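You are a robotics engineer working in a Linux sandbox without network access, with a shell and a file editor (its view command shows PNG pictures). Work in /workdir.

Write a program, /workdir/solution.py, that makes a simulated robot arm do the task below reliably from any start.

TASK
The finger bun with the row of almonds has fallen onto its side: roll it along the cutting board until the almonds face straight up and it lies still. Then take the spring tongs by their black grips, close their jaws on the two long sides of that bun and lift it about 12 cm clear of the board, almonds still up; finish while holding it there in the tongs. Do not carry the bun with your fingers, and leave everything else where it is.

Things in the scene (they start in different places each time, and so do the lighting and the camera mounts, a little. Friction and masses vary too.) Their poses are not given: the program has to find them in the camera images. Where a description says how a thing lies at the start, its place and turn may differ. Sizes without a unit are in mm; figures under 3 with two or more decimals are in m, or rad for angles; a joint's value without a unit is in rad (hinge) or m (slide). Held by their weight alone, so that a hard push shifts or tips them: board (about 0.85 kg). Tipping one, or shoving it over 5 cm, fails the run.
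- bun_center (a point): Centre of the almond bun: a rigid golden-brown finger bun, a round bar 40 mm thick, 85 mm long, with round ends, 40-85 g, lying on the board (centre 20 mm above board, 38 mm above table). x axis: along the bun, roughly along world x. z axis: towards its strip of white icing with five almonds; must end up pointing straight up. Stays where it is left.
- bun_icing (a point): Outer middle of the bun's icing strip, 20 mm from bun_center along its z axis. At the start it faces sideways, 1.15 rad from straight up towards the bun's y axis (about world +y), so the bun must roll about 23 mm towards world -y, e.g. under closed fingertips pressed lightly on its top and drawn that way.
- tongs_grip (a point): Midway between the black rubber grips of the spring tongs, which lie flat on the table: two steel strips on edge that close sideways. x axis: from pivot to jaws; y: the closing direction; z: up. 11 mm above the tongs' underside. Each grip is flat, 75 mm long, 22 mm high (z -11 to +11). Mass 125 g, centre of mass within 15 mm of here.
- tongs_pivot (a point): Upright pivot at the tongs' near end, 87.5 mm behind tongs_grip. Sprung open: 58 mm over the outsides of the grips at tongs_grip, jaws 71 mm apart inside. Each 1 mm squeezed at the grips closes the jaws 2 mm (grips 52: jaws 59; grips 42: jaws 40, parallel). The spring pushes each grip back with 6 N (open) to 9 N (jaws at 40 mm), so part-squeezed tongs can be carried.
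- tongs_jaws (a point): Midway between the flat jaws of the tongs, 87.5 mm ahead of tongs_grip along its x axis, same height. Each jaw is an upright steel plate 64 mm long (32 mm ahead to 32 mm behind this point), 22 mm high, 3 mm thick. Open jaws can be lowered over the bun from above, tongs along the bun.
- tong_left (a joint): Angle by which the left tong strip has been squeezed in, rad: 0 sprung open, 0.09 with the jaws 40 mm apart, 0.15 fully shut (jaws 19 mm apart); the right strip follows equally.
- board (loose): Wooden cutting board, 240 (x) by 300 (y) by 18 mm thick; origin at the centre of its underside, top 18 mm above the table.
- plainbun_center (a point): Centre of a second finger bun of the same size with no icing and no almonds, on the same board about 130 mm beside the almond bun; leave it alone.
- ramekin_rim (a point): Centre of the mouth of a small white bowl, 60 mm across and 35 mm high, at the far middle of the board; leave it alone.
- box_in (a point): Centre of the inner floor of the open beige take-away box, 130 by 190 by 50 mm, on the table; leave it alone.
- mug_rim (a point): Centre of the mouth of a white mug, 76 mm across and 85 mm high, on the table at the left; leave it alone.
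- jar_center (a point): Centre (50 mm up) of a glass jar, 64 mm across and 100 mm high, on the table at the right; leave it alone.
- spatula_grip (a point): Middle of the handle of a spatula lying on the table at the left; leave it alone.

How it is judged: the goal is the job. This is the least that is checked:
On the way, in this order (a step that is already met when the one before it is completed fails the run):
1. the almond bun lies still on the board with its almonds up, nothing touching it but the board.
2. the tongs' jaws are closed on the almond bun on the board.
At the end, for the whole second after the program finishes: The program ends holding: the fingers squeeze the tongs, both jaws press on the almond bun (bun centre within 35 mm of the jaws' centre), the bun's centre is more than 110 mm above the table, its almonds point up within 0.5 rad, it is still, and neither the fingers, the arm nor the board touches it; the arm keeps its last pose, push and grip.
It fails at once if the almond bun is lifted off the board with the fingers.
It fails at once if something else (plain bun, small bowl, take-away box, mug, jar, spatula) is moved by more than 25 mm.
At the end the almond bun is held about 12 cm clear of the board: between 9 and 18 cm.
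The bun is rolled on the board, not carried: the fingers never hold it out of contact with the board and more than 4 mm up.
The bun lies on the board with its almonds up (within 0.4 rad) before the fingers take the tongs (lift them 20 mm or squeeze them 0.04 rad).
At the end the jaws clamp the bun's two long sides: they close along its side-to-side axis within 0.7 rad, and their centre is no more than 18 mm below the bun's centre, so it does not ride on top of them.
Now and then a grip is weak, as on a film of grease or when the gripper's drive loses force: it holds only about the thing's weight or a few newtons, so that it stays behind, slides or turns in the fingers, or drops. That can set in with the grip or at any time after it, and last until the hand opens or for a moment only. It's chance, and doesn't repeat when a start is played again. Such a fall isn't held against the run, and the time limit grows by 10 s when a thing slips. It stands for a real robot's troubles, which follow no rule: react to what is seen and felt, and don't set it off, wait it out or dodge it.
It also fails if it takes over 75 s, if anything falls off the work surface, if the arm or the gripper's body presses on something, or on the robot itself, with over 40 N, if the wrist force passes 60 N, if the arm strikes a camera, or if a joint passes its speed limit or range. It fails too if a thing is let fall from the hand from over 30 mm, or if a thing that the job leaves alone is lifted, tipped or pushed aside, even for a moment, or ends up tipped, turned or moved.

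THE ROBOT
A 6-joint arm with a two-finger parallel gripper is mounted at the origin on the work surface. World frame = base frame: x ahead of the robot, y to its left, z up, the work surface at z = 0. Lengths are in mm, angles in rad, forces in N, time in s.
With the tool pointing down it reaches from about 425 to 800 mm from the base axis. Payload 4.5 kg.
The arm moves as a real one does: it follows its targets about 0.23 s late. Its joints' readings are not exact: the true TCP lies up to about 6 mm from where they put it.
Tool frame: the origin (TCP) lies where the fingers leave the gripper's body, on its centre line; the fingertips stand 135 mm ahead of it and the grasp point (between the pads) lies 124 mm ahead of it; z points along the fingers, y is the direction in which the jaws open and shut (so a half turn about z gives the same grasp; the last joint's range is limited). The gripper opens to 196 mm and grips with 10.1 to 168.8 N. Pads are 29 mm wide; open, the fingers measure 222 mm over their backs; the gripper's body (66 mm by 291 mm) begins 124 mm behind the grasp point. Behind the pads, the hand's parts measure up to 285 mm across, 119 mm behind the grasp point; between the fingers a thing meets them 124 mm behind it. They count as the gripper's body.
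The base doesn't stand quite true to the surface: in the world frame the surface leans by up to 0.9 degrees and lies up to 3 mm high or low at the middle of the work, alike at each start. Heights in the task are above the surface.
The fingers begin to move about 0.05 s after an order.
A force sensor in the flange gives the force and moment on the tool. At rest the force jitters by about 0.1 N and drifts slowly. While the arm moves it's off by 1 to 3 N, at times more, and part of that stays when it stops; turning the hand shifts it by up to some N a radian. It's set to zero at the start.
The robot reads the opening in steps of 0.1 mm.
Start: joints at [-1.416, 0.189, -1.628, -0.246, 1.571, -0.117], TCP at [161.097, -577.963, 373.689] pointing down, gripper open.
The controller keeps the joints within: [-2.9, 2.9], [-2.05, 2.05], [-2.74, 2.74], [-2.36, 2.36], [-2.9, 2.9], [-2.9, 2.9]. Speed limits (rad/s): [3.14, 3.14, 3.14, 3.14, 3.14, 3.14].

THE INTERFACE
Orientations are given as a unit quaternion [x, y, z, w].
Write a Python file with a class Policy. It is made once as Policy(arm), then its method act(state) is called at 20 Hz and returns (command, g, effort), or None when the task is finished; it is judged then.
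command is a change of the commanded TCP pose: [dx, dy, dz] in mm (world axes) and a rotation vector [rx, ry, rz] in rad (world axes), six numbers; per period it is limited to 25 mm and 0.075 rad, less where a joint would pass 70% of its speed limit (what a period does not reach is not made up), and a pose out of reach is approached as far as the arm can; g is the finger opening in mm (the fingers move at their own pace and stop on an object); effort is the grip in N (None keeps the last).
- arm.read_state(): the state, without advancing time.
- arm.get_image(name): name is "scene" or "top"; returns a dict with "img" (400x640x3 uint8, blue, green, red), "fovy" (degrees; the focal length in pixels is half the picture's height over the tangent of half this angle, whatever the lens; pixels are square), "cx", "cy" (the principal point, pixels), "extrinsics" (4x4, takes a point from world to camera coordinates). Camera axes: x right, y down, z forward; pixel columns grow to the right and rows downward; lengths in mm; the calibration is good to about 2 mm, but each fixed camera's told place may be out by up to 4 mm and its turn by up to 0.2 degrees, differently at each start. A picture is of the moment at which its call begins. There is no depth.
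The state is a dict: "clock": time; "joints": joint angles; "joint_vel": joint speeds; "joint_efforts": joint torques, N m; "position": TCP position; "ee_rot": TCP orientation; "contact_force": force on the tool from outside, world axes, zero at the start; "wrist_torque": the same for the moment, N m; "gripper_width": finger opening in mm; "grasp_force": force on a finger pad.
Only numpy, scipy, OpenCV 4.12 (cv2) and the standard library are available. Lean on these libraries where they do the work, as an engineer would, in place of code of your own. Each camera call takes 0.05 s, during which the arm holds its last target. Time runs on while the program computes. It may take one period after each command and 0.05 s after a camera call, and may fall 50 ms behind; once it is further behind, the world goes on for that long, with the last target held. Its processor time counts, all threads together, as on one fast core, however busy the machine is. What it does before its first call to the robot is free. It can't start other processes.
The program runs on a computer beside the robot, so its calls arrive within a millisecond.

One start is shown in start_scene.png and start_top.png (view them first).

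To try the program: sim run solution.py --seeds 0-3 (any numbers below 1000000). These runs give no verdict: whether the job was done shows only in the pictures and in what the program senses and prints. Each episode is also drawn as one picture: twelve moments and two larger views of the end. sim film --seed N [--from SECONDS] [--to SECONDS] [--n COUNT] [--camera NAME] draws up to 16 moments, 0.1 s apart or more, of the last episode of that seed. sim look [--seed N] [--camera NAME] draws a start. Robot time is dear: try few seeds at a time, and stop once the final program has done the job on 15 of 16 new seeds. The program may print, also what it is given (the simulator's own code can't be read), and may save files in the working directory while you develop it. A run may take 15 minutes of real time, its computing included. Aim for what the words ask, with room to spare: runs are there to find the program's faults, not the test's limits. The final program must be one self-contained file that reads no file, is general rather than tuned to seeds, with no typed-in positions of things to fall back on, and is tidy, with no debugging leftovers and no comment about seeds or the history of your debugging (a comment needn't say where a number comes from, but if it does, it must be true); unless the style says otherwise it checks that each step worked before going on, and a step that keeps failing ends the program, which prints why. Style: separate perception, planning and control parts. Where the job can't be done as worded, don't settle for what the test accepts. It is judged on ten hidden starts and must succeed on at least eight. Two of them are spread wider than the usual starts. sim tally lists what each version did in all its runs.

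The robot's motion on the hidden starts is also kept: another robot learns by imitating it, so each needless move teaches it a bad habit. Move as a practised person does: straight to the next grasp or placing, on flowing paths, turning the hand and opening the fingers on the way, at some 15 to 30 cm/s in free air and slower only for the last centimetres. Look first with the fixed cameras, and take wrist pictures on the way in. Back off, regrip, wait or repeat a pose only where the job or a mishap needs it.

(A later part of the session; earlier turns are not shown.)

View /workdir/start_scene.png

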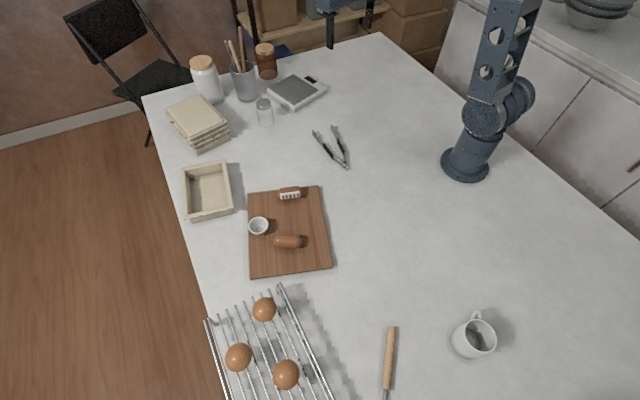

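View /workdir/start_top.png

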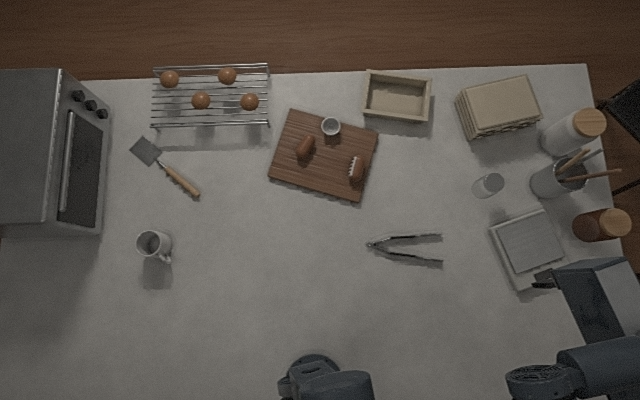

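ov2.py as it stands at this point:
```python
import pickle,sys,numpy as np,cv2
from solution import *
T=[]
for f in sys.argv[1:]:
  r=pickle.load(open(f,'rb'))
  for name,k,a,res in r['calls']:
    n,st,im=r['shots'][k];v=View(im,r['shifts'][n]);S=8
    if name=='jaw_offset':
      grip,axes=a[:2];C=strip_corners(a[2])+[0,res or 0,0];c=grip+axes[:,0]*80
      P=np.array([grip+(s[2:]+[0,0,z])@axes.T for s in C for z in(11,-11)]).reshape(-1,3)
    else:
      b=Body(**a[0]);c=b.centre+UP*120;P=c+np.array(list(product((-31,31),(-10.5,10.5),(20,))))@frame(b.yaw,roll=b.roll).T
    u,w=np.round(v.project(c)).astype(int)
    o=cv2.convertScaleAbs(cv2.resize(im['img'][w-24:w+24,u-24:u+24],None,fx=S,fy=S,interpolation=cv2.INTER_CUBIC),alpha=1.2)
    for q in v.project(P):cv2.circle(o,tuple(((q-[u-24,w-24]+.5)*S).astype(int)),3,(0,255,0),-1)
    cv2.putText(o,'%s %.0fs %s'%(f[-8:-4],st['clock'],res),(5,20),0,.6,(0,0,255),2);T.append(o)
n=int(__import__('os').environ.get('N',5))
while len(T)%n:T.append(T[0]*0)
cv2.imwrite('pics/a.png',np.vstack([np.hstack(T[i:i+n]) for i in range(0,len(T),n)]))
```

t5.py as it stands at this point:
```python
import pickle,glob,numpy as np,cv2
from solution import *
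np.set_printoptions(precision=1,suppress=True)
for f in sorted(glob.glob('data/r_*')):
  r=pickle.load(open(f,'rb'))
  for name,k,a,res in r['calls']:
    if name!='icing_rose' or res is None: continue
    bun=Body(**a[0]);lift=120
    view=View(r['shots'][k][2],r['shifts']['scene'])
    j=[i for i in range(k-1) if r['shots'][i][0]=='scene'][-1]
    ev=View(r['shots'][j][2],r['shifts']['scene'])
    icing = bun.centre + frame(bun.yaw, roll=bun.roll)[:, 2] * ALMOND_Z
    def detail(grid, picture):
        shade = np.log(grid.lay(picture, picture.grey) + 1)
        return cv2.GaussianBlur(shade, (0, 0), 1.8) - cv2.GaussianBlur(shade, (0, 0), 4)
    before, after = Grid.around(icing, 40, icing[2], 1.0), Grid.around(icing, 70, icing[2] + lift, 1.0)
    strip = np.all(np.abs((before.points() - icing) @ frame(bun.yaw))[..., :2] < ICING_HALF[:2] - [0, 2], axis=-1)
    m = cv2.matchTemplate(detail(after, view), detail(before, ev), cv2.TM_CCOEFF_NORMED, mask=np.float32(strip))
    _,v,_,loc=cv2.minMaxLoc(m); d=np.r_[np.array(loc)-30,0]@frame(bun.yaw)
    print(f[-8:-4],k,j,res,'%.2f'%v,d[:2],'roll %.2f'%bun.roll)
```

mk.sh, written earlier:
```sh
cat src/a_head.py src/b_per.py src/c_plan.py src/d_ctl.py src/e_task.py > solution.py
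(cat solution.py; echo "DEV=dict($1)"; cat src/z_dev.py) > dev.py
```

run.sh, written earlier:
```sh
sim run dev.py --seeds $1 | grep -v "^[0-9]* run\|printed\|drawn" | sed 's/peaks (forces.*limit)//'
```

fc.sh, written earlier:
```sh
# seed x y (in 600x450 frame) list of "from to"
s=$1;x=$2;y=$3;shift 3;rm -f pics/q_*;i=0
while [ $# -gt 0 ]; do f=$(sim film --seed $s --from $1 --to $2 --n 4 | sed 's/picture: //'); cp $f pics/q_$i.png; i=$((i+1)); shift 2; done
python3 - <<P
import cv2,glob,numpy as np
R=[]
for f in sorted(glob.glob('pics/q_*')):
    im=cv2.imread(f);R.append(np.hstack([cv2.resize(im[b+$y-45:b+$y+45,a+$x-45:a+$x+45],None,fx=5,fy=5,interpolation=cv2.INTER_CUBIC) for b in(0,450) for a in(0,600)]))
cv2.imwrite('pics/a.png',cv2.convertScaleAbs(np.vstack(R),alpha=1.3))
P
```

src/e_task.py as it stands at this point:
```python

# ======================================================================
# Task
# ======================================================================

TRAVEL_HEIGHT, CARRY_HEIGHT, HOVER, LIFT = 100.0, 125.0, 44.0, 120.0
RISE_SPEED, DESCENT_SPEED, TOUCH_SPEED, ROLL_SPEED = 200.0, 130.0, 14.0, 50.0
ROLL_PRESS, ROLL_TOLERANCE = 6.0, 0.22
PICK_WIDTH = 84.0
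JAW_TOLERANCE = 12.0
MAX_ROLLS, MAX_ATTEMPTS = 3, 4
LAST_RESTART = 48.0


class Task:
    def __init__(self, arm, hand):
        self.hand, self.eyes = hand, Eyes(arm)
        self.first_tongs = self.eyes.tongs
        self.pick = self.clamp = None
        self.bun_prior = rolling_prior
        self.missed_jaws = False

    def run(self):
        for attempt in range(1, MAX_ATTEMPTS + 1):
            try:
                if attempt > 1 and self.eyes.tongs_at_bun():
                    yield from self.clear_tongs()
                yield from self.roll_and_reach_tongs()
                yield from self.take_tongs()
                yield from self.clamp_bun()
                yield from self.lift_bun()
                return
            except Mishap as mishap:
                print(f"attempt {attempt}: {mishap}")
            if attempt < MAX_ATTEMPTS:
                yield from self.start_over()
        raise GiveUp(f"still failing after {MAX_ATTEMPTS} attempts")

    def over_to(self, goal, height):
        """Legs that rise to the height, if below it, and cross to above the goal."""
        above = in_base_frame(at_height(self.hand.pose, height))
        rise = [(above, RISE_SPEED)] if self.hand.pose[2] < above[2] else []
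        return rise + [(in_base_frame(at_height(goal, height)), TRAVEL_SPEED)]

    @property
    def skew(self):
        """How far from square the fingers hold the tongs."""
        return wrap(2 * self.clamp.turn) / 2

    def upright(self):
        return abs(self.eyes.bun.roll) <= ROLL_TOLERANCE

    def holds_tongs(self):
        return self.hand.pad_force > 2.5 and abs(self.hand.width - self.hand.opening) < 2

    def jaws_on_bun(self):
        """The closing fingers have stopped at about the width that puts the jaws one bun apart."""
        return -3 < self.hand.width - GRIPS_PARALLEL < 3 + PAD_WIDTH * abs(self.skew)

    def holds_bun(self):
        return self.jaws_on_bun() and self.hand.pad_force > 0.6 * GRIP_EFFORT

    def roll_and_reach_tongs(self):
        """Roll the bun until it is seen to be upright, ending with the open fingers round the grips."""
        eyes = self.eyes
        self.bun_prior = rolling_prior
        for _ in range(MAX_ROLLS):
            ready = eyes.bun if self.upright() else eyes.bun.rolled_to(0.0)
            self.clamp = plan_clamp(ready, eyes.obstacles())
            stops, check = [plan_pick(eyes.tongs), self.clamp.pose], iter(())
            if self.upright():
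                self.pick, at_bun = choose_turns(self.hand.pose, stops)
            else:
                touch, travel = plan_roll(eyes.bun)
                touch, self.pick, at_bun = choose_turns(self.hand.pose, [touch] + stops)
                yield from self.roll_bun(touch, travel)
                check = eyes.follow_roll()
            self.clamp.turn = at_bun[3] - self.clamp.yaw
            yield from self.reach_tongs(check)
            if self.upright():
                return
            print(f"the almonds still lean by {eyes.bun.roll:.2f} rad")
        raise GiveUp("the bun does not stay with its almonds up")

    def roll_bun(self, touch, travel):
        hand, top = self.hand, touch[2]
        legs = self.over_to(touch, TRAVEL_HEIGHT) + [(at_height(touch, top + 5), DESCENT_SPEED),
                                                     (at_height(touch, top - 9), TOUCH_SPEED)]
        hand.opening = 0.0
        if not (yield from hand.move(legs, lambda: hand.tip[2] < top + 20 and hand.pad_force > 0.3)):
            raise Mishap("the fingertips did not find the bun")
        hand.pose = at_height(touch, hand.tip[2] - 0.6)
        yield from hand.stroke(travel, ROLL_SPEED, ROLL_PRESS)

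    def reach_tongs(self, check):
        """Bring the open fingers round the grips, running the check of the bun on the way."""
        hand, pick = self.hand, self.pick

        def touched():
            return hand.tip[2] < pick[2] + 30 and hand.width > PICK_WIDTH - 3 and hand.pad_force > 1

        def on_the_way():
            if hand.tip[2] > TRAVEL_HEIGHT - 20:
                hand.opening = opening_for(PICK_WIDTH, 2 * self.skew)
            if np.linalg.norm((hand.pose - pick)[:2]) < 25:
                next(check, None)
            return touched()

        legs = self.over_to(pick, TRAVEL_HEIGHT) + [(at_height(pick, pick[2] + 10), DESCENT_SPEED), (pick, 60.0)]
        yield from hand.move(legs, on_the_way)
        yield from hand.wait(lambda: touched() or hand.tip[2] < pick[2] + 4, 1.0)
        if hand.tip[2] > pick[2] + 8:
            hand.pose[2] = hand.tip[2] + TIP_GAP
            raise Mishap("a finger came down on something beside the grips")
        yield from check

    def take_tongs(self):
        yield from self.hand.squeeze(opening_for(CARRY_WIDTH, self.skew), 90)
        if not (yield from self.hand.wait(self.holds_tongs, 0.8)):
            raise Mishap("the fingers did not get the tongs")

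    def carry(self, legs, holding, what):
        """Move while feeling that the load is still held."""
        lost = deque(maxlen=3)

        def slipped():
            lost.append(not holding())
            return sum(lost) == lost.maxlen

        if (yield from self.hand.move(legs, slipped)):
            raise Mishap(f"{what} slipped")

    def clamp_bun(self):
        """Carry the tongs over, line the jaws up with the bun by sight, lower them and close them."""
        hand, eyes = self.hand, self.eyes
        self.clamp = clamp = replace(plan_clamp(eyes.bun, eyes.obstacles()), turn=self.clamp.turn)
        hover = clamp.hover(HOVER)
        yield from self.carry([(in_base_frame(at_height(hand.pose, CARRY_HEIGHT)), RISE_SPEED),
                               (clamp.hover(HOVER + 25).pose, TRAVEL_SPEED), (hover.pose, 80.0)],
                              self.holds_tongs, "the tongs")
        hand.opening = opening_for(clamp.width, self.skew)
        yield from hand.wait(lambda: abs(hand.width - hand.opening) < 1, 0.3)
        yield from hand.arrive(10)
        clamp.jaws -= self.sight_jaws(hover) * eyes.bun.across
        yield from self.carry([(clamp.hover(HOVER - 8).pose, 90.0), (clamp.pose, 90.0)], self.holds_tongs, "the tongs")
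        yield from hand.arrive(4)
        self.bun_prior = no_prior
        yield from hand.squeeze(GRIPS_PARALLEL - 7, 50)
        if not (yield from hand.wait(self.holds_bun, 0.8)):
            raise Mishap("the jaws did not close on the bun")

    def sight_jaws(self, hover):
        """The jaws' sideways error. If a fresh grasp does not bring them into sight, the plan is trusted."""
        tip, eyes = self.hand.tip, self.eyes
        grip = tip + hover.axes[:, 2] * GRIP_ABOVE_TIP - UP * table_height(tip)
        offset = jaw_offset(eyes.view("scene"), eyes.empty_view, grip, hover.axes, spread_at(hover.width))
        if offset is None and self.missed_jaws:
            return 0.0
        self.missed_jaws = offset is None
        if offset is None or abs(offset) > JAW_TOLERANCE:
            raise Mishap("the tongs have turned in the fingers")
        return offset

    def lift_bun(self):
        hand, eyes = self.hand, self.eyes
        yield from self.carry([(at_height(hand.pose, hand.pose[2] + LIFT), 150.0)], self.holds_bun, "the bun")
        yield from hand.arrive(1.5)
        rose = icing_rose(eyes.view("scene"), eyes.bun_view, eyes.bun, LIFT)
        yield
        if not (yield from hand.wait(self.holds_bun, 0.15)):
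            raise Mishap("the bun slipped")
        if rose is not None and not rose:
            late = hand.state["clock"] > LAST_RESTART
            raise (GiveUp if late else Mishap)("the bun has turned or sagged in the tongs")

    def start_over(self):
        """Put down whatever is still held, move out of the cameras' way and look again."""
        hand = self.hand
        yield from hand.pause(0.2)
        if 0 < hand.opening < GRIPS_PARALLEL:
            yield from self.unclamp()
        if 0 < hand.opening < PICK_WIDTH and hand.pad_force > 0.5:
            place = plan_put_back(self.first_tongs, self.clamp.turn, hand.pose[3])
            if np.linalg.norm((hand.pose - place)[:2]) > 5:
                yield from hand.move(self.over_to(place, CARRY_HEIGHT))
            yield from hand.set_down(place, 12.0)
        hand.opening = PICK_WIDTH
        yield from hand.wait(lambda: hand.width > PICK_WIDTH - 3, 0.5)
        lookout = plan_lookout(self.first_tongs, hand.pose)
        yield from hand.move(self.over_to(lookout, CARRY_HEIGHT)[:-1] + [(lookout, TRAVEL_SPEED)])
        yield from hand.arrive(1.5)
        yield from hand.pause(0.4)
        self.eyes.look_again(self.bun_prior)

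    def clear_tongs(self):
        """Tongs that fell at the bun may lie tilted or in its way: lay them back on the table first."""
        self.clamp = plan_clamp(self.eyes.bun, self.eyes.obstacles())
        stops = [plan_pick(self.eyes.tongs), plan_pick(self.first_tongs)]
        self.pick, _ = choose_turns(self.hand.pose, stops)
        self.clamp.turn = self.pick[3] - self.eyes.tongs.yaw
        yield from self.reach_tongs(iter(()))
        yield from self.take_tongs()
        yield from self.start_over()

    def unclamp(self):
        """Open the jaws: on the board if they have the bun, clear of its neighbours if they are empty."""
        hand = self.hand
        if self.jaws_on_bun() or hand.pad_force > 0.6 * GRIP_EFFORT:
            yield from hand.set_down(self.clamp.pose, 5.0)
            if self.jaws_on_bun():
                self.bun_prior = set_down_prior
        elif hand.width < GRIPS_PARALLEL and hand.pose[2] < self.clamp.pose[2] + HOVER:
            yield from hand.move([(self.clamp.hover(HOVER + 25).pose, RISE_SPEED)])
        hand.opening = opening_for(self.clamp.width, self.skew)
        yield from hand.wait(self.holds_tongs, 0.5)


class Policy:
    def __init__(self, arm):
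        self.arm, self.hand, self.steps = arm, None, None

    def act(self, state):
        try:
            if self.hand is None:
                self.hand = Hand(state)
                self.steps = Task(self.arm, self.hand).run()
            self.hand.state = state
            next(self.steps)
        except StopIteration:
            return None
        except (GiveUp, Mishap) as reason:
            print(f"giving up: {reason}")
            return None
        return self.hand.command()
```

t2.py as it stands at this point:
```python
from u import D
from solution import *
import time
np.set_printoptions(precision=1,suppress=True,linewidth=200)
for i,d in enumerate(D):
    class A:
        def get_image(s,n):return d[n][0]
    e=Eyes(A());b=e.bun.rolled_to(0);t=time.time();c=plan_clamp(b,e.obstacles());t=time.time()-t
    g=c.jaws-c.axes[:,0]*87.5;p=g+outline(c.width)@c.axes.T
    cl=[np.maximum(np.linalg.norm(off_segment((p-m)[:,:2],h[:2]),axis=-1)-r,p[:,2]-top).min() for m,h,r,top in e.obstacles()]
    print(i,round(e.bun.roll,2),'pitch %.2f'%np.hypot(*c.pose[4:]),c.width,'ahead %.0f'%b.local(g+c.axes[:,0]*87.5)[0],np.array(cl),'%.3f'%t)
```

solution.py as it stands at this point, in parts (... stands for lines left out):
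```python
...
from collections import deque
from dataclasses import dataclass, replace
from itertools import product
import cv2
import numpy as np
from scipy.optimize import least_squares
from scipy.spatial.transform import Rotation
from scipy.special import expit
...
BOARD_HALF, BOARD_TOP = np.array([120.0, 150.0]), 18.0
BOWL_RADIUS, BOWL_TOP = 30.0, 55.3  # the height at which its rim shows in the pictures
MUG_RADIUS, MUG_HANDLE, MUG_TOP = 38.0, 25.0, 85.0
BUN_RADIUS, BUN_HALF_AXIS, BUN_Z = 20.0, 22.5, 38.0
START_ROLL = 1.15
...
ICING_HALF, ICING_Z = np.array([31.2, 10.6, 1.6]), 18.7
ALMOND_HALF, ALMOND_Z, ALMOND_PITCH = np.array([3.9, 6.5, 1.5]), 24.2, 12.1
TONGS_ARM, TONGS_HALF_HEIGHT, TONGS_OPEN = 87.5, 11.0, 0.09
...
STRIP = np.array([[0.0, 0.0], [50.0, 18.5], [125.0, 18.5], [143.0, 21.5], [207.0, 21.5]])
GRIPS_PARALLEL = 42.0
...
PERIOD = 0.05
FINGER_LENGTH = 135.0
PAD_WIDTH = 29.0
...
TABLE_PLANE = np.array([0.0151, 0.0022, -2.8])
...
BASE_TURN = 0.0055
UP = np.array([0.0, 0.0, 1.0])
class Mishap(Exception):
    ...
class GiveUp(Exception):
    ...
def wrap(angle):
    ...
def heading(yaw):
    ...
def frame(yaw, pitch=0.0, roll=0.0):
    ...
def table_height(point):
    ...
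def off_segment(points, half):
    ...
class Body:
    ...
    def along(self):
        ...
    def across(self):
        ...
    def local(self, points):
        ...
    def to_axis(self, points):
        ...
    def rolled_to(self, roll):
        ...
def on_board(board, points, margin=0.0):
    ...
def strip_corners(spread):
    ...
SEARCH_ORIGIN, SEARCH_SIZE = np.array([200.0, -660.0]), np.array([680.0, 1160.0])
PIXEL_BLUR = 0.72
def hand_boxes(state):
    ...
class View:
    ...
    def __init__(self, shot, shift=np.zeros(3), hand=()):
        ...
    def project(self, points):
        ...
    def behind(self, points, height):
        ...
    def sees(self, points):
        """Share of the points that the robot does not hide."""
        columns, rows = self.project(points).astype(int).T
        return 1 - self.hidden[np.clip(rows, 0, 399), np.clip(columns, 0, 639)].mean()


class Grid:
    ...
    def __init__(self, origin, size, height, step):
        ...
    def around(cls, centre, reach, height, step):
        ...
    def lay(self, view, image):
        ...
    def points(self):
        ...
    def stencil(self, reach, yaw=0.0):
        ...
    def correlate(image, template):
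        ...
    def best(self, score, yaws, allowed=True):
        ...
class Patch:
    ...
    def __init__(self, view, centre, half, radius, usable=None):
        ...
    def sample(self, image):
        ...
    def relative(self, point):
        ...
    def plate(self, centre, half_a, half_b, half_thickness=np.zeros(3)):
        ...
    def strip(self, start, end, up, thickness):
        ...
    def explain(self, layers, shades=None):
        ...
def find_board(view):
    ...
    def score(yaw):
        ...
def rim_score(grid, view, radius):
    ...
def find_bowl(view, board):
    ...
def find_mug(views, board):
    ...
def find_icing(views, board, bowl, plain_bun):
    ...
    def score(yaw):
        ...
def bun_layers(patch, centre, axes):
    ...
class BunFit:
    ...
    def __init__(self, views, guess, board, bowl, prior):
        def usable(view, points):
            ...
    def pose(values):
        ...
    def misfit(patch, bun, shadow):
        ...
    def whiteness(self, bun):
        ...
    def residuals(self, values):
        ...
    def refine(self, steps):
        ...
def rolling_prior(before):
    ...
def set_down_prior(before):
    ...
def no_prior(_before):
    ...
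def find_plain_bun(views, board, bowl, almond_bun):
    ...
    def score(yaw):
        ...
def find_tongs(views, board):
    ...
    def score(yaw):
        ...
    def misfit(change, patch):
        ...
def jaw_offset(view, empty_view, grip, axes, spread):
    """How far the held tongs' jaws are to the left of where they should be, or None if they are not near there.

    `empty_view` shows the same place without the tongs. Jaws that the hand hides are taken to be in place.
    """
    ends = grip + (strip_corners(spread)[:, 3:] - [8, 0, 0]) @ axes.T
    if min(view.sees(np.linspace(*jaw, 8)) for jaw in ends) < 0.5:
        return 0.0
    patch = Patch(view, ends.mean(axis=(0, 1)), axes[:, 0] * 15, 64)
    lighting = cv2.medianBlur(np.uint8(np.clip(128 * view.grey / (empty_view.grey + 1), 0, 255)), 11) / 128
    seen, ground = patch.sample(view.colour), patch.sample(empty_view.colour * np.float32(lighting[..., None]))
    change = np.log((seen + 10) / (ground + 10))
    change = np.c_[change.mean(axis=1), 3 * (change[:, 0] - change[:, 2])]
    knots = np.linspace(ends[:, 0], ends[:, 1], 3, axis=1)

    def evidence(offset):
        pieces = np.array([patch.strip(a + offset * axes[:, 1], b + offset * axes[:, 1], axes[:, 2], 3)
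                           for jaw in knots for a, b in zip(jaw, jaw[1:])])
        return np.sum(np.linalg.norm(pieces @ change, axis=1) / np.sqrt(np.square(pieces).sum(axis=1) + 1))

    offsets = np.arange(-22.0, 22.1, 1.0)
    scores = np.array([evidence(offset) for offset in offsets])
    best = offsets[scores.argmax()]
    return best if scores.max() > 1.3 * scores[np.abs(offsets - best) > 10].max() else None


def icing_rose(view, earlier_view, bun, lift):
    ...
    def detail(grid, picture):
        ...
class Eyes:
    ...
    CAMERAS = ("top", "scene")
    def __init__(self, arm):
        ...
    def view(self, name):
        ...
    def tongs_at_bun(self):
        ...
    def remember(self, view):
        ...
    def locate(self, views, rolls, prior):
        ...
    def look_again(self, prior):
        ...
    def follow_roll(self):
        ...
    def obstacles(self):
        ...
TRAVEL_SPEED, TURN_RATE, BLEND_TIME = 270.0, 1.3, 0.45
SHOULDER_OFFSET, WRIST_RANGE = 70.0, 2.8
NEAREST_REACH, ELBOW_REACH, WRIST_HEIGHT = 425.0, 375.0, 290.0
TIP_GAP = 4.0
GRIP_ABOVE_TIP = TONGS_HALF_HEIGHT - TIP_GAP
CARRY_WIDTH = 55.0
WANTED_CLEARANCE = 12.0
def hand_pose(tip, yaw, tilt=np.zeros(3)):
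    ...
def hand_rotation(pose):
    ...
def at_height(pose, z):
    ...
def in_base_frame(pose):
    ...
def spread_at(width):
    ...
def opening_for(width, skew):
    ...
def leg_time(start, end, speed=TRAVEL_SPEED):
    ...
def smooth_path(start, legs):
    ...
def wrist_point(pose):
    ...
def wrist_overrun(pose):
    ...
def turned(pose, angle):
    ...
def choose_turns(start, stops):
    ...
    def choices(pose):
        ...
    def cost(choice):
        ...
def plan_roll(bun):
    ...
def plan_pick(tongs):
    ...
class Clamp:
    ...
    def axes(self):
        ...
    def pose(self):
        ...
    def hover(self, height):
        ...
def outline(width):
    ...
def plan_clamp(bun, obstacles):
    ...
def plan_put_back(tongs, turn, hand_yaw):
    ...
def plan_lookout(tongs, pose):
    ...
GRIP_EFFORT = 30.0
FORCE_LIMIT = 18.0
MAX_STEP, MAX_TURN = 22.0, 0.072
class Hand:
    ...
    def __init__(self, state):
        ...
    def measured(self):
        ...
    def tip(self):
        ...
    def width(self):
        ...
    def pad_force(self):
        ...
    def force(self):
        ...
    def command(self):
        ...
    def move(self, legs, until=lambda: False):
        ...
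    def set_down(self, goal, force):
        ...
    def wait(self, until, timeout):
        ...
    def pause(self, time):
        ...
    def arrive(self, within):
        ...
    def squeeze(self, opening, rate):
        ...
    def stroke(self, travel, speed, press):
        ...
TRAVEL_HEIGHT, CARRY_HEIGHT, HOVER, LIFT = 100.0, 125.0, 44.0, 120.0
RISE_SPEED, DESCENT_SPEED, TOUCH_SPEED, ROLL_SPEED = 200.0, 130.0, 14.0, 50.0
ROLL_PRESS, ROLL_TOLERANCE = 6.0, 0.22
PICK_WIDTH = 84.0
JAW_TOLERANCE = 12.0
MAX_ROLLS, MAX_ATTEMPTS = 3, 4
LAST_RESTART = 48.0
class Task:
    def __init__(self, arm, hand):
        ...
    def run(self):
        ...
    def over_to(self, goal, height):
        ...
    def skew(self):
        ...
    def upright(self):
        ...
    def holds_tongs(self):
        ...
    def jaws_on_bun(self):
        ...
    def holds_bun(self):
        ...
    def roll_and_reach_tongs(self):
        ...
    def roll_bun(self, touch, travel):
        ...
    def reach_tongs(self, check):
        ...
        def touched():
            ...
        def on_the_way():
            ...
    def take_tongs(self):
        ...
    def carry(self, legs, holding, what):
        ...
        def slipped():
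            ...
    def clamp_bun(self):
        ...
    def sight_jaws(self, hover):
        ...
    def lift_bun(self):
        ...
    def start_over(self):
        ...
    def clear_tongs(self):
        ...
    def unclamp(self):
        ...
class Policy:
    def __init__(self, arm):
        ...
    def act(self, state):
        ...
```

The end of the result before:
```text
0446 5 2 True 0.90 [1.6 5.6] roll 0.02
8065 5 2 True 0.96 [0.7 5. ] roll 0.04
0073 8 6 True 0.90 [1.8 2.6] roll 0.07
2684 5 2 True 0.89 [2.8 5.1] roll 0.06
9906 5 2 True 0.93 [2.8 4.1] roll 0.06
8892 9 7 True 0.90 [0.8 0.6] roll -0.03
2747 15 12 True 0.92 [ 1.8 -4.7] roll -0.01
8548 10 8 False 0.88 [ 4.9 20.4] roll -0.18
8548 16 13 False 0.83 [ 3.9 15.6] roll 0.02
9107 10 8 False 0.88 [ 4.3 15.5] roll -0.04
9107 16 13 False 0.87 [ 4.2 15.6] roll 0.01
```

```bash
cd /workdir && cat > t6.py <<'E'
import pickle,glob,numpy as np
from solution import *
np.set_printoptions(precision=1,suppress=True)
for f in sorted(glob.glob('data/r_*')):
  r=pickle.load(open(f,'rb'))
  if not any(c[0]=='icing_rose' and c[3] for c in r['calls']): continue
  L=r['log']; tip=lambda st: st['position']+Rotation.from_quat(st['ee_rot']).apply([0,0,135])
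  i=[k for k,l in enumerate(L) if l[0].startswith('lift_bun') and not L[k-1][0].startswith('lift_bun')][-1]
  k=[c[1] for c in r['calls'] if c[0]=='icing_rose'][-1]
  v=View(r['shots'][k][2],r['shifts']['scene'])
  b=Body(**r['bun'])
  print(f[-8:-4],tip(r['shots'][k][1])-tip(L[i][3]),'eye',b.local(v.eye),'yaw %.2f'%b.yaw,[ '%.1f'%c[3] for c in r['calls'] if c[0]=='jaw_offset' and c[3] is not None], 'F at clamp',L[i][3]['contact_force']-L[i-15][3]['contact_force'])
E
python3 t6.py
```

```text
0446 [ -0.3   0.  118.3] eye [189.  418.8 837.4] yaw -0.26 ['-1.0'] F at clamp [-0.6 -0.5  0.4]
8065 [ -0.2  -0.1 118.4] eye [147.  229.3 842.3] yaw -0.51 ['2.0'] F at clamp [ 0.  -0.2 -0.2]
0073 [ -0.4   0.1 118.3] eye [345.3 320.6 843.8] yaw 0.28 ['-2.0', '-3.0'] F at clamp [-0.9 -0.8  2.5]
2684 [ -0.3  -0.  118.3] eye [269.4 305.8 819. ] yaw -0.05 ['-2.0'] F at clamp [-0.  -0.2  0.9]
9906 [ -0.2   0.  118.5] eye [372.1 155.2 837.8] yaw 0.60 ['-1.0'] F at clamp [ 0.  -0.5 -0.7]
8892 [ -0.3  -0.  118.4] eye [ 61.1 359.4 819.9] yaw -0.59 ['0.0'] F at clamp [-0.3 -0.1  0.1]
2747 [ -0.3  -0.1 118.4] eye [314.  -34.2 826.3] yaw 0.57 ['3.0', '4.0', '4.0'] F at clamp [ 0.1 -0.3  0.8]
```

```bash
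cd /workdir && python3 - <<'E'
p='src/e_task.py'; s=open(p).read()
s=s.replace('''        hand, eyes = self.hand, self.eyes
        yield from self.carry([(at_height(hand.pose, hand.pose[2] + LIFT)''','''        hand, eyes, low = self.hand, self.eyes, self.hand.tip[2]
        yield from self.carry([(at_height(hand.pose, hand.pose[2] + LIFT)''')
s=s.replace("eyes.bun_view, eyes.bun, LIFT)","eyes.bun_view, eyes.bun, hand.tip[2] - low)")
open(p,'w').write(s)
E
sh mk.sh "drop='lift_bun',at=10,n=8,w=76"; sh run.sh 44-45
```

```text
seed 44: ran (40.08 s, 2.73 s of it while the program computed)
  : {'wrist_N': 11.71, 'joint_speed': 0.29}
    bun [525.43  40.17  38.  ] [0.24 1.16] tongs [ 480.35 -252.8    11.  ] 5.19
    rolled: 0.03 skew 0.00 pitch 0.00 w 55.0 t 8.6
    jaw_offset 1.0
    attempt 1: the bun slipped
    again no_prior Body(centre=array([516.69,  31.41,  38.  ]), yaw=np.float64(0.29160414682571106), roll=np.float64(-0.21168696556482874)) Body(centre=array([445.57,  -2.34,  29.  ]), yaw=np.float64(0.2767635956832356), roll=0.0)
    rolled: -0.21 skew 0.00 pitch 0.00 w 55.0 t 21.3
    again no_prior Body(centre=array([518.25,  25.63,  38.  ]), yaw=np.float64(0.2839064273151359), roll=np.float64(0.05403045801202004)) Body(centre=array([ 484.25, -249.73,   11.  ]), yaw=np.float64(5.142171115700362), roll=0.0)
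    rolled: 0.05 skew 0.00 pitch 0.00 w 55.0 t 32.9
    jaw_offset 0.0
    icing_rose True
    data/r_9221035143.pkl width 41.535000000000004 slow [('roll_and_reach_tongs/roll_bun/move', 0.678), ('clear_tongs/reach_tongs/move', 1.051), ('roll_and_reach_tongs/reach_tongs/move', 1.0)]
seed 45: ran (63.14 s, 3.94 s of it while the program computed)
  : {'wrist_N': 14.02, 'joint_speed': 0.47}
    bun [503.58  -8.6   38.  ] [0.48 1.11] tongs [ 552.93 -286.7    11.  ] 6.1
    rolled: 0.01 skew 0.00 pitch 0.00 w 55.0 t 8.3
    jaw_offset -4.0
    attempt 1: the bun slipped
    again no_prior Body(centre=array([503.06, -20.4 ,  38.  ]), yaw=np.float64(0.38663148136480574), roll=np.float64(-0.18253670235244934)) Body(centre=array([439.81, -59.89,  29.  ]), yaw=np.float64(0.31594763971358397), roll=0.0)
    rolled: -0.18 skew 0.00 pitch 0.00 w 55.0 t 20.6
    again no_prior Body(centre=array([504.8 , -23.85,  38.  ]), yaw=np.float64(0.38755981566086245), roll=np.float64(-0.013643087423701957)) Body(centre=array([ 540.19, -284.99,   11.  ]), yaw=np.float64(6.141345213221148), roll=0.0)
    rolled: -0.01 skew 0.00 pitch 0.00 w 55.0 t 32.3
    jaw_offset -5.0
    icing_rose False
    attempt 2: the bun has turned or sagged in the tongs
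    again set_down_prior Body(centre=array([504.4 , -22.44,  38.  ]), yaw=np.float64(0.37947206051698523), roll=np.float64(0.45791631463774607)) Body(centre=array([ 552.89, -285.91,   11.  ]), yaw=np.float64(6.106464306219071), roll=0.0)
    rolled: -0.01 skew 0.00 pitch 0.00 w 55.0 t 56.1
    jaw_offset -5.0
    icing_rose True
    data/r_9221053172.pkl width 41.652 slow [('roll_and_reach_tongs/roll_bun/move', 0.698), ('clear_tongs/reach_tongs/move', 1.026), ('roll_and_reach_tongs/reach_tongs/move', 1.078), ('roll_and_reach_tongs/roll_bun/move', 1.093)]
```

```bash
cd /workdir && N=4 python3 ov2.py data/r_9221035143.pkl data/r_9221053172.pkl; python3 t5.py | tail -3; ls *.png pics | head -40
```

View /workdir/pics/a.png

```text
5143 10 8 True 0.88 [2.5 8.6] roll 0.05
3172 10 8 False 0.88 [ 4.2 15.6] roll -0.01
3172 16 13 True 0.91 [ 3.2 10.6] roll -0.01
start_scene.png
start_top.png

pics:
a.png
a0.png
a18.png
b.png
f.png
film_15_2.png
film_16_2.png
film_41_22.png
film_42_4.png
film_43_26.png
film_44_19.png
film_45_33.png
film_46_9.png
film_47_21.png
film_48_0.png
film_49_33.png
film_50_21.png
film_51_20.png
film_52_20.png
film_53_19.png
film_54_22.png
film_55_40.png
film_56_41.png
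film_57_42.png
film_58_43.png
film_59_44.png
film_60_45.png
film_62_44.png
film_62_45.png
g.png
look_1.png
part_0_2.png
part_10_20.png
part_11_20.png
part_1_33.png
part_2_20.png
```

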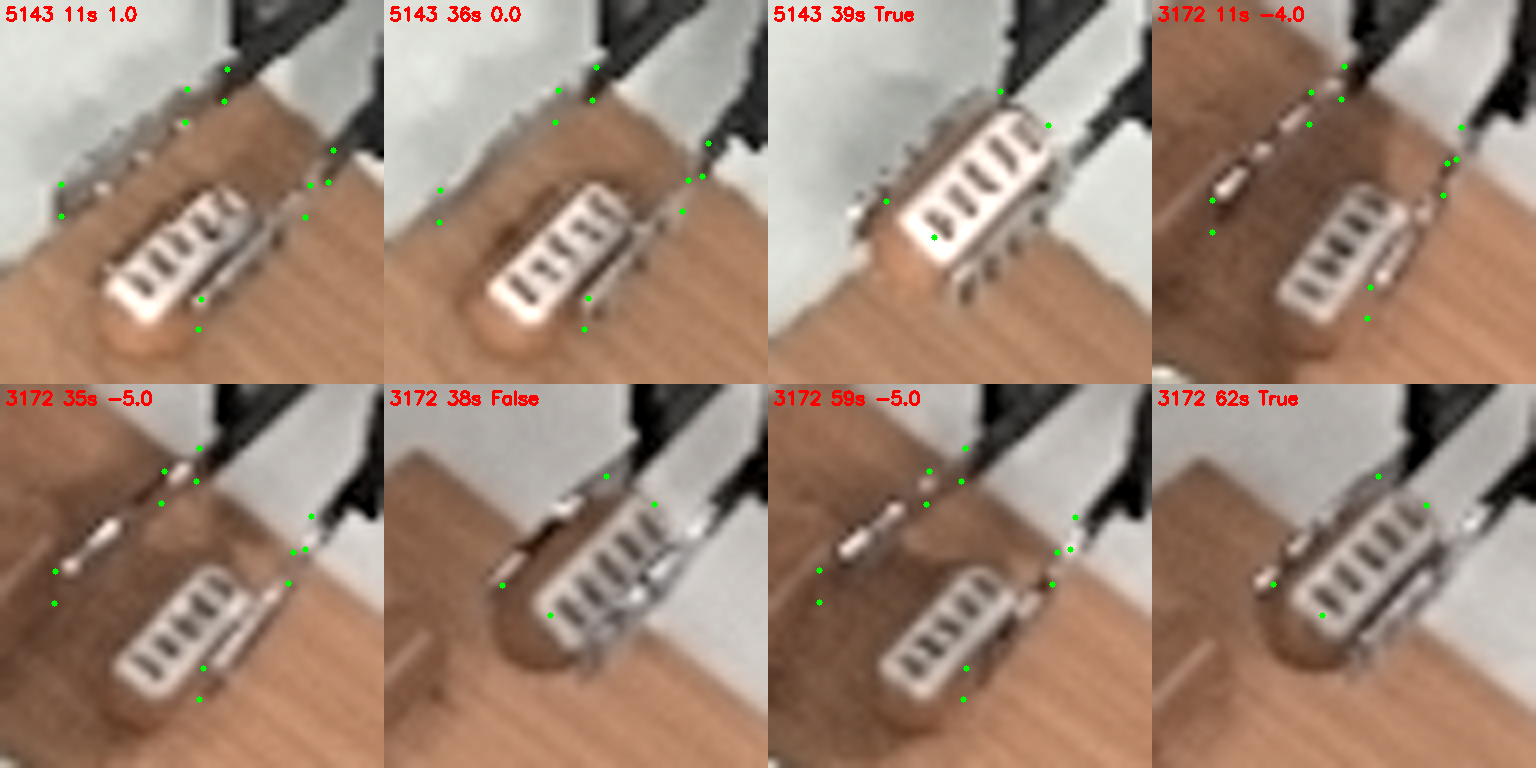

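```bash
cd /workdir && python3 - <<'E'
p='src/b_per.py'; s=open(p).read()
s=s.replace('''        columns, rows = self.project(points).astype(int).T
        return 1 - self.hidden[np.clip(rows, 0, 399), np.clip(columns, 0, 639)].mean()''','''        columns, rows = np.clip(self.project(points), 0, np.array(self.grey.shape[::-1]) - 1).astype(int).T
        return 1 - self.hidden[rows, columns].mean()''')
open(p,'w').write(s)
E
sh mk.sh; python3 -m pyflakes solution.py 2>&1 | head; awk 'length>120' solution.py; python3 - <<'E'
import re,ast
s=open('/workdir/solution.py').read()
names=set(re.findall(r'\b[A-Z][A-Z_]{2,}\b',s))|set(re.findall(r'def (\w+)',s))
print([n for n in names if len(re.findall(r'\b'+n+r'\b',s))<2])
E
grep -n -B4 "^# =====" solution.py | head -50; sim run solution.py --seeds 100-103
```

```text
['ZYX', 'act', 'MORPH_CLOSE', 'WARP_INVERSE_MAP', 'TM_CCOEFF_NORMED', 'MORPH_TOPHAT', 'INTER_LINEAR']
107-    left = np.c_[STRIP, np.zeros(len(STRIP))] @ frame(spread).T - [TONGS_ARM, 0, 0]
108-    return np.array([left, left * [1, -1, 1]])
109-
110-
111:# ======================================================================
112-# Perception
113:# ======================================================================
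--
604-                (self.bowl, point, BOWL_RADIUS, BOWL_TOP),
605-                (self.mug, point, MUG_RADIUS + MUG_HANDLE, MUG_TOP)]
606-
607-
608:# ======================================================================
609-# Planning
610:# ======================================================================
--
784-    lookout = hand_pose(530 * heading(bearing) + UP * 200, pose[3] + bearing - np.arctan2(pose[1], pose[0]))
785-    return turned(lookout, wrist_overrun(lookout))
786-
787-
788:# ======================================================================
789-# Control
790:# ======================================================================
--
889-            self.pose = at_height(pose, max(self.pose[2] + correction, lowest))
890-            yield
891-
892-
893:# ======================================================================
894-# Task
895:# ======================================================================
seed 100: ran (30.32 s, 1.72 s of it while the program computed)
  peaks (forces smoothed over 0.04 s; joint_speed as a share of its limit): {'wrist_N': 12.63, 'joint_speed': 0.45}
  printed:
    attempt 1: the tongs have turned in the fingers
seed 101: ran (16.62 s, 0.67 s of it while the program computed)
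  peaks (forces smoothed over 0.04 s; joint_speed as a share of its limit): {'wrist_N': 11.86, 'joint_speed': 0.52}
seed 102: ran (16.92 s, 0.67 s of it while the program computed)
  peaks (forces smoothed over 0.04 s; joint_speed as a share of its limit): {'wrist_N': 12.66, 'joint_speed': 0.47}
seed 103: ran (17.77 s, 0.67 s of it while the program computed)
  peaks (forces smoothed over 0.04 s; joint_speed as a share of its limit): {'wrist_N': 12.29, 'joint_speed': 0.34}
seed 100 drawn, picture: /workdir/pics/film_66_100.png
seed 101 drawn, picture: /workdir/pics/film_66_101.png
seed 102 drawn, picture: /workdir/pics/film_66_102.png
seed 103 drawn, picture: /workdir/pics/film_66_103.png
4 run
```

View /workdir/pics/film_66_100.png

```bash
cd /workdir && cat fc.sh; sim film --seed 100 --from 8 --to 13 --n 12 --camera scene; python3 -c "
import cv2;print(cv2.imread('pics/film_66_100.png').shape)"
```

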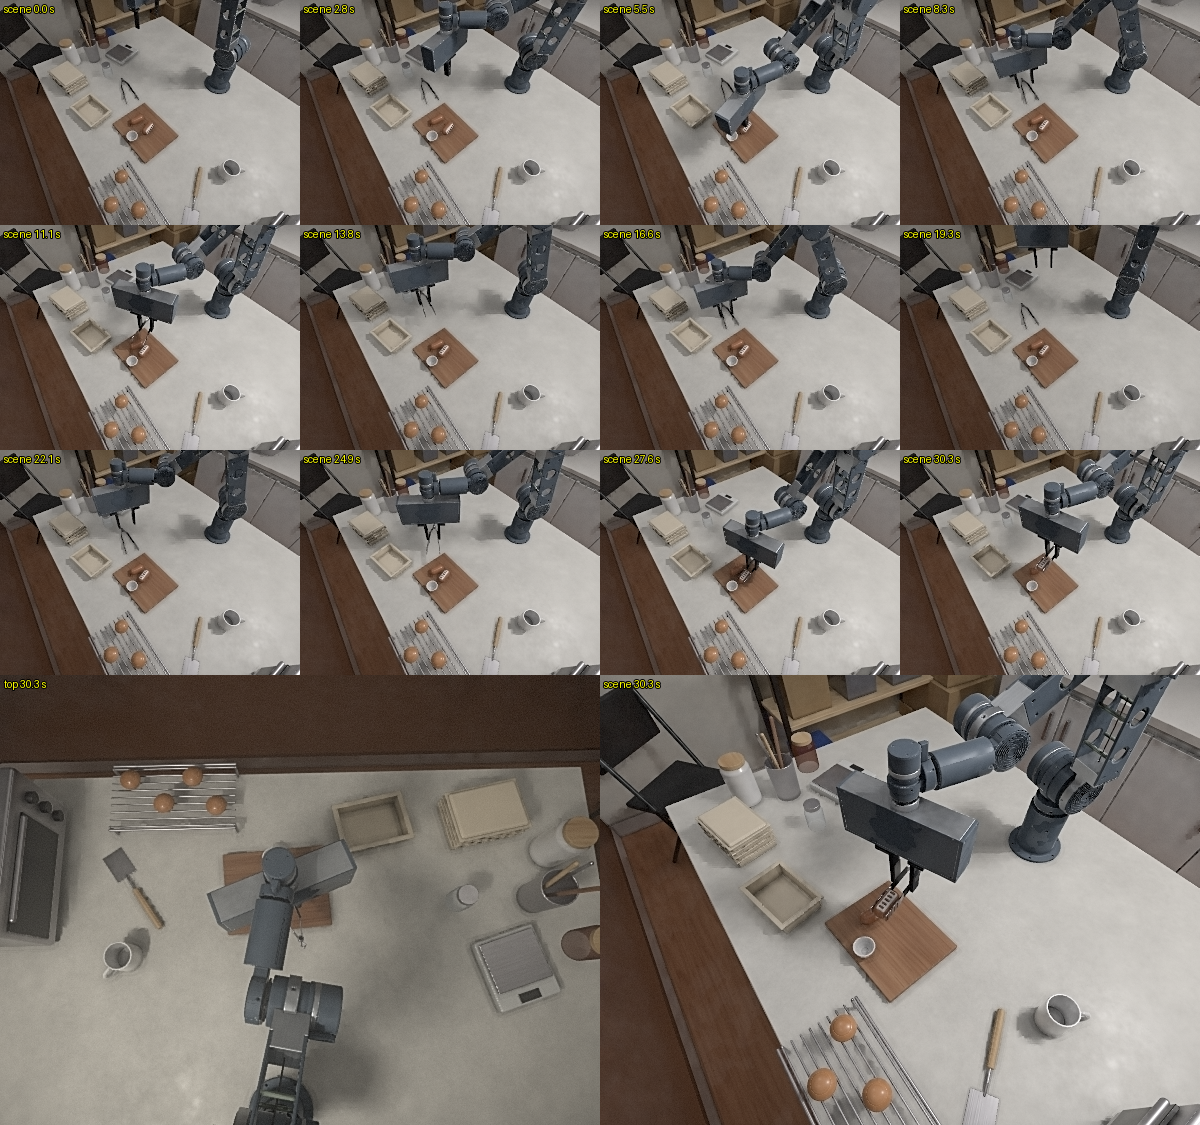

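```text
# seed x y (in 600x450 frame) list of "from to"
s=$1;x=$2;y=$3;shift 3;rm -f pics/q_*;i=0
while [ $# -gt 0 ]; do f=$(sim film --seed $s --from $1 --to $2 --n 4 | sed 's/picture: //'); cp $f pics/q_$i.png; i=$((i+1)); shift 2; done
python3 - <<P
import cv2,glob,numpy as np
R=[]
for f in sorted(glob.glob('pics/q_*')):
    im=cv2.imread(f);R.append(np.hstack([cv2.resize(im[b+$y-45:b+$y+45,a+$x-45:a+$x+45],None,fx=5,fy=5,interpolation=cv2.INTER_CUBIC) for b in(0,450) for a in(0,600)]))
cv2.imwrite('pics/a.png',cv2.convertScaleAbs(np.vstack(R),alpha=1.3))
P
picture: /workdir/pics/part_12_100.png
(1125, 1200, 3)
```

View /workdir/pics/part_12_100.png

```bash
cd /workdir && sh run.sh 100; f=$(ls -t data/r_* | head -1); N=3 python3 ov2.py $f
```

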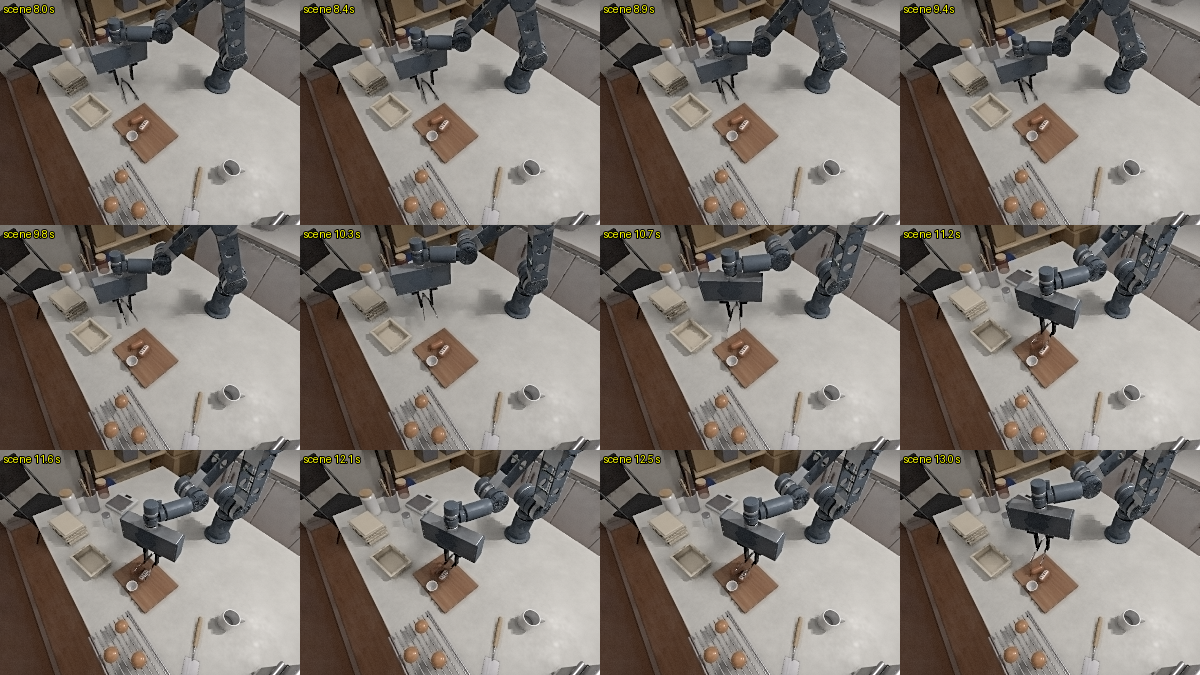

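```text
seed 100: ran (30.37 s, 1.77 s of it while the program computed)
  : {'wrist_N': 12.65, 'joint_speed': 0.45}
    bun [588.76   7.12  38.  ] [0.36 1.16] tongs [ 520.5  -326.48   11.  ] 1.36
    rolled: 0.04 skew 0.00 pitch 0.70 w 48.0 t 8.8
    jaw_offset None
    attempt 1: the tongs have turned in the fingers
    again rolling_prior Body(centre=array([596.05, -10.14,  38.  ]), yaw=np.float64(0.35594064133429415), roll=np.float64(-0.013918349497069299)) Body(centre=array([ 520.43, -325.87,   11.  ]), yaw=np.float64(1.3555351868541212), roll=0.0)
    rolled: -0.01 skew 0.00 pitch 0.00 w 48.0 t 23.1
    jaw_offset -4.0
    icing_rose True
    data/r_9221162862.pkl width 41.535000000000004 slow [('roll_and_reach_tongs/roll_bun/move', 0.693), ('roll_and_reach_tongs/reach_tongs/move', 1.116)]
```

View /workdir/pics/a.png

```bash
cd /workdir && cat > t7.py <<'E'
import pickle,glob,sys,inspect,numpy as np,cv2
import solution as S
from solution import *
src=inspect.getsource(jaw_offset).replace("    return best if","    return offsets,scores\n    return best if")
exec(src)
T=[]
for f in sorted(glob.glob('data/r_*')):
  r=pickle.load(open(f,'rb'))
  for name,k,a,res in r['calls']:
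    if name!='jaw_offset' or len(a)<3: continue
    mk=lambda i: View(r['shots'][i][2],r['shifts']['scene'],hand_boxes(r['shots'][i][1]))
    o=jaw_offset(mk(k),mk(2),*a[:3])
    if o==0.0: print(f[-8:-4],k,'hidden');continue
    of,sc=o;b=of[sc.argmax()];far=np.abs(of-b)>10
    print(f[-8:-4],k,res,'best',b,'%.2f'%sc.max(),'ratio %.2f'%(sc.max()/sc[far].max()),'second at',of[far][sc[far].argmax()],'pitch %.2f'%-np.arcsin(a[1][2,0]))
    if f.endswith('2862.pkl'): print(np.round(sc,1))
r=pickle.load(open('data/r_9221162862.pkl','rb'))
print(r['bun'],r['plain_bun'],r['bowl'])
E
python3 t7.py
```

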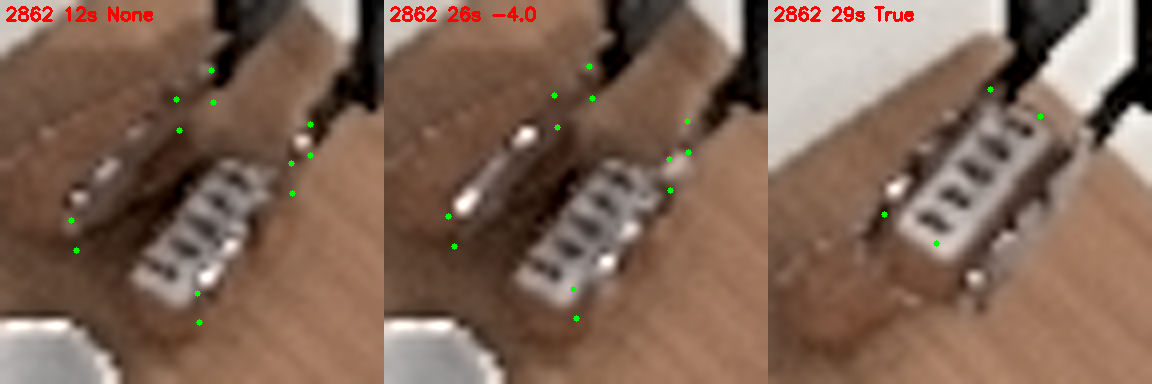

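```text
0461 6 0.0 best 0.0 10.72 ratio 3.27 second at 11.0 pitch -0.00
8407 6 hidden
3641 6 0.0 best 2.0 9.41 ratio 2.53 second at -9.0 pitch 0.25
3162 6 0.0 best -3.0 9.47 ratio 1.87 second at 8.0 pitch 0.50
1795 6 0.0 best 14.0 8.62 ratio 2.59 second at 3.0 pitch 0.00
1526 6 0.0 best 1.0 11.63 ratio 4.34 second at 12.0 pitch -0.00
1832 6 0.0 best 5.0 15.89 ratio 3.26 second at 16.0 pitch 0.00
9681 6 0.0 best 1.0 7.17 ratio 3.09 second at -22.0 pitch -0.00
0446 4 -1.0 best -1.0 9.05 ratio 2.64 second at 10.0 pitch 0.00
8065 4 2.0 best 2.0 14.29 ratio 3.23 second at 13.0 pitch 0.00
0073 4 -2.0 best -2.0 14.91 ratio 2.83 second at 9.0 pitch 0.30
0073 7 -3.0 best -1.0 13.21 ratio 1.48 second at 10.0 pitch 0.50
5465 4 -3.0 best -3.0 12.85 ratio 2.50 second at 8.0 pitch 0.35
2684 4 -2.0 best -2.0 14.52 ratio 1.78 second at -13.0 pitch 0.00
9906 4 -1.0 best -1.0 11.42 ratio 3.64 second at 10.0 pitch -0.00
8892 8 0.0 best 0.0 19.38 ratio 2.11 second at -11.0 pitch 0.00
2747 4 3.0 best 3.0 14.46 ratio 4.93 second at 14.0 pitch -0.00
2747 9 4.0 best 4.0 11.00 ratio 2.05 second at -22.0 pitch -0.00
2747 14 4.0 best 4.0 11.67 ratio 2.00 second at -22.0 pitch -0.00
8571 4 -3.0 best -3.0 12.77 ratio 8.13 second at 8.0 pitch -0.00
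5542 4 3.0 best 3.0 9.74 ratio 2.46 second at -8.0 pitch 0.15
8548 4 1.0 best 1.0 15.89 ratio 2.49 second at 12.0 pitch -0.00
8548 9 -1.0 best -1.0 15.47 ratio 1.69 second at -19.0 pitch -0.00
8548 15 0.0 best -2.0 15.76 ratio 1.30 second at -13.0 pitch -0.00
9107 4 -4.0 best -4.0 15.51 ratio 2.75 second at 7.0 pitch -0.00
9107 9 -5.0 best -6.0 14.28 ratio 2.15 second at 5.0 pitch -0.00
9107 15 -5.0 best -7.0 14.59 ratio 2.06 second at 4.0 pitch -0.00
5143 4 1.0 best 1.0 15.78 ratio 2.43 second at 12.0 pitch -0.00
5143 9 0.0 best -3.0 12.62 ratio 1.28 second at -14.0 pitch -0.00
3172 4 -4.0 best -4.0 12.99 ratio 3.04 second at 7.0 pitch -0.00
3172 9 -5.0 best -6.0 16.29 ratio 2.48 second at 5.0 pitch -0.00
3172 15 -5.0 best -5.0 13.05 ratio 2.40 second at 6.0 pitch -0.00
2862 4 None best -4.0 8.40 ratio 1.17 second at 15.0 pitch -0.00
[1.8 1.8 1.8 1.9 2.1 2.4 2.8 3.3 3.8 4.3 4.9 5.4 6.  6.5 7.  7.5 8.  8.3
 8.4 8.3 8.1 7.8 7.3 6.7 6.  5.2 4.3 3.4 3.8 4.2 4.8 5.3 5.7 6.1 6.5 6.8
 7.  7.2 7.2 7.  6.8 6.4 5.9 5.3 4.6]
2862 7 -4.0 best -4.0 12.01 ratio 2.20 second at 14.0 pitch -0.00
[ 1.5  1.6  1.7  1.9  2.1  2.5  3.1  3.7  4.5  5.4  6.4  7.4  8.3  9.3
 10.2 11.  11.6 11.9 12.  11.8 11.4 10.8 10.   9.3  8.4  7.5  6.6  5.6
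  4.7  4.1  4.3  4.6  4.9  5.1  5.3  5.4  5.5  5.4  5.3  5.1  4.8  4.5
  4.2  3.8  3.4]
{'centre': array([596.05093512, -10.13578492,  38.        ]), 'yaw': np.float64(0.35594064133429415), 'roll': np.float64(-0.013918349497069299)} {'centre': array([598.65611267, -69.68068695,  38.        ]), 'yaw': np.float64(0.05999999999999933), 'roll': 0.0} [683.4533844    7.25783539  55.3       ]
```

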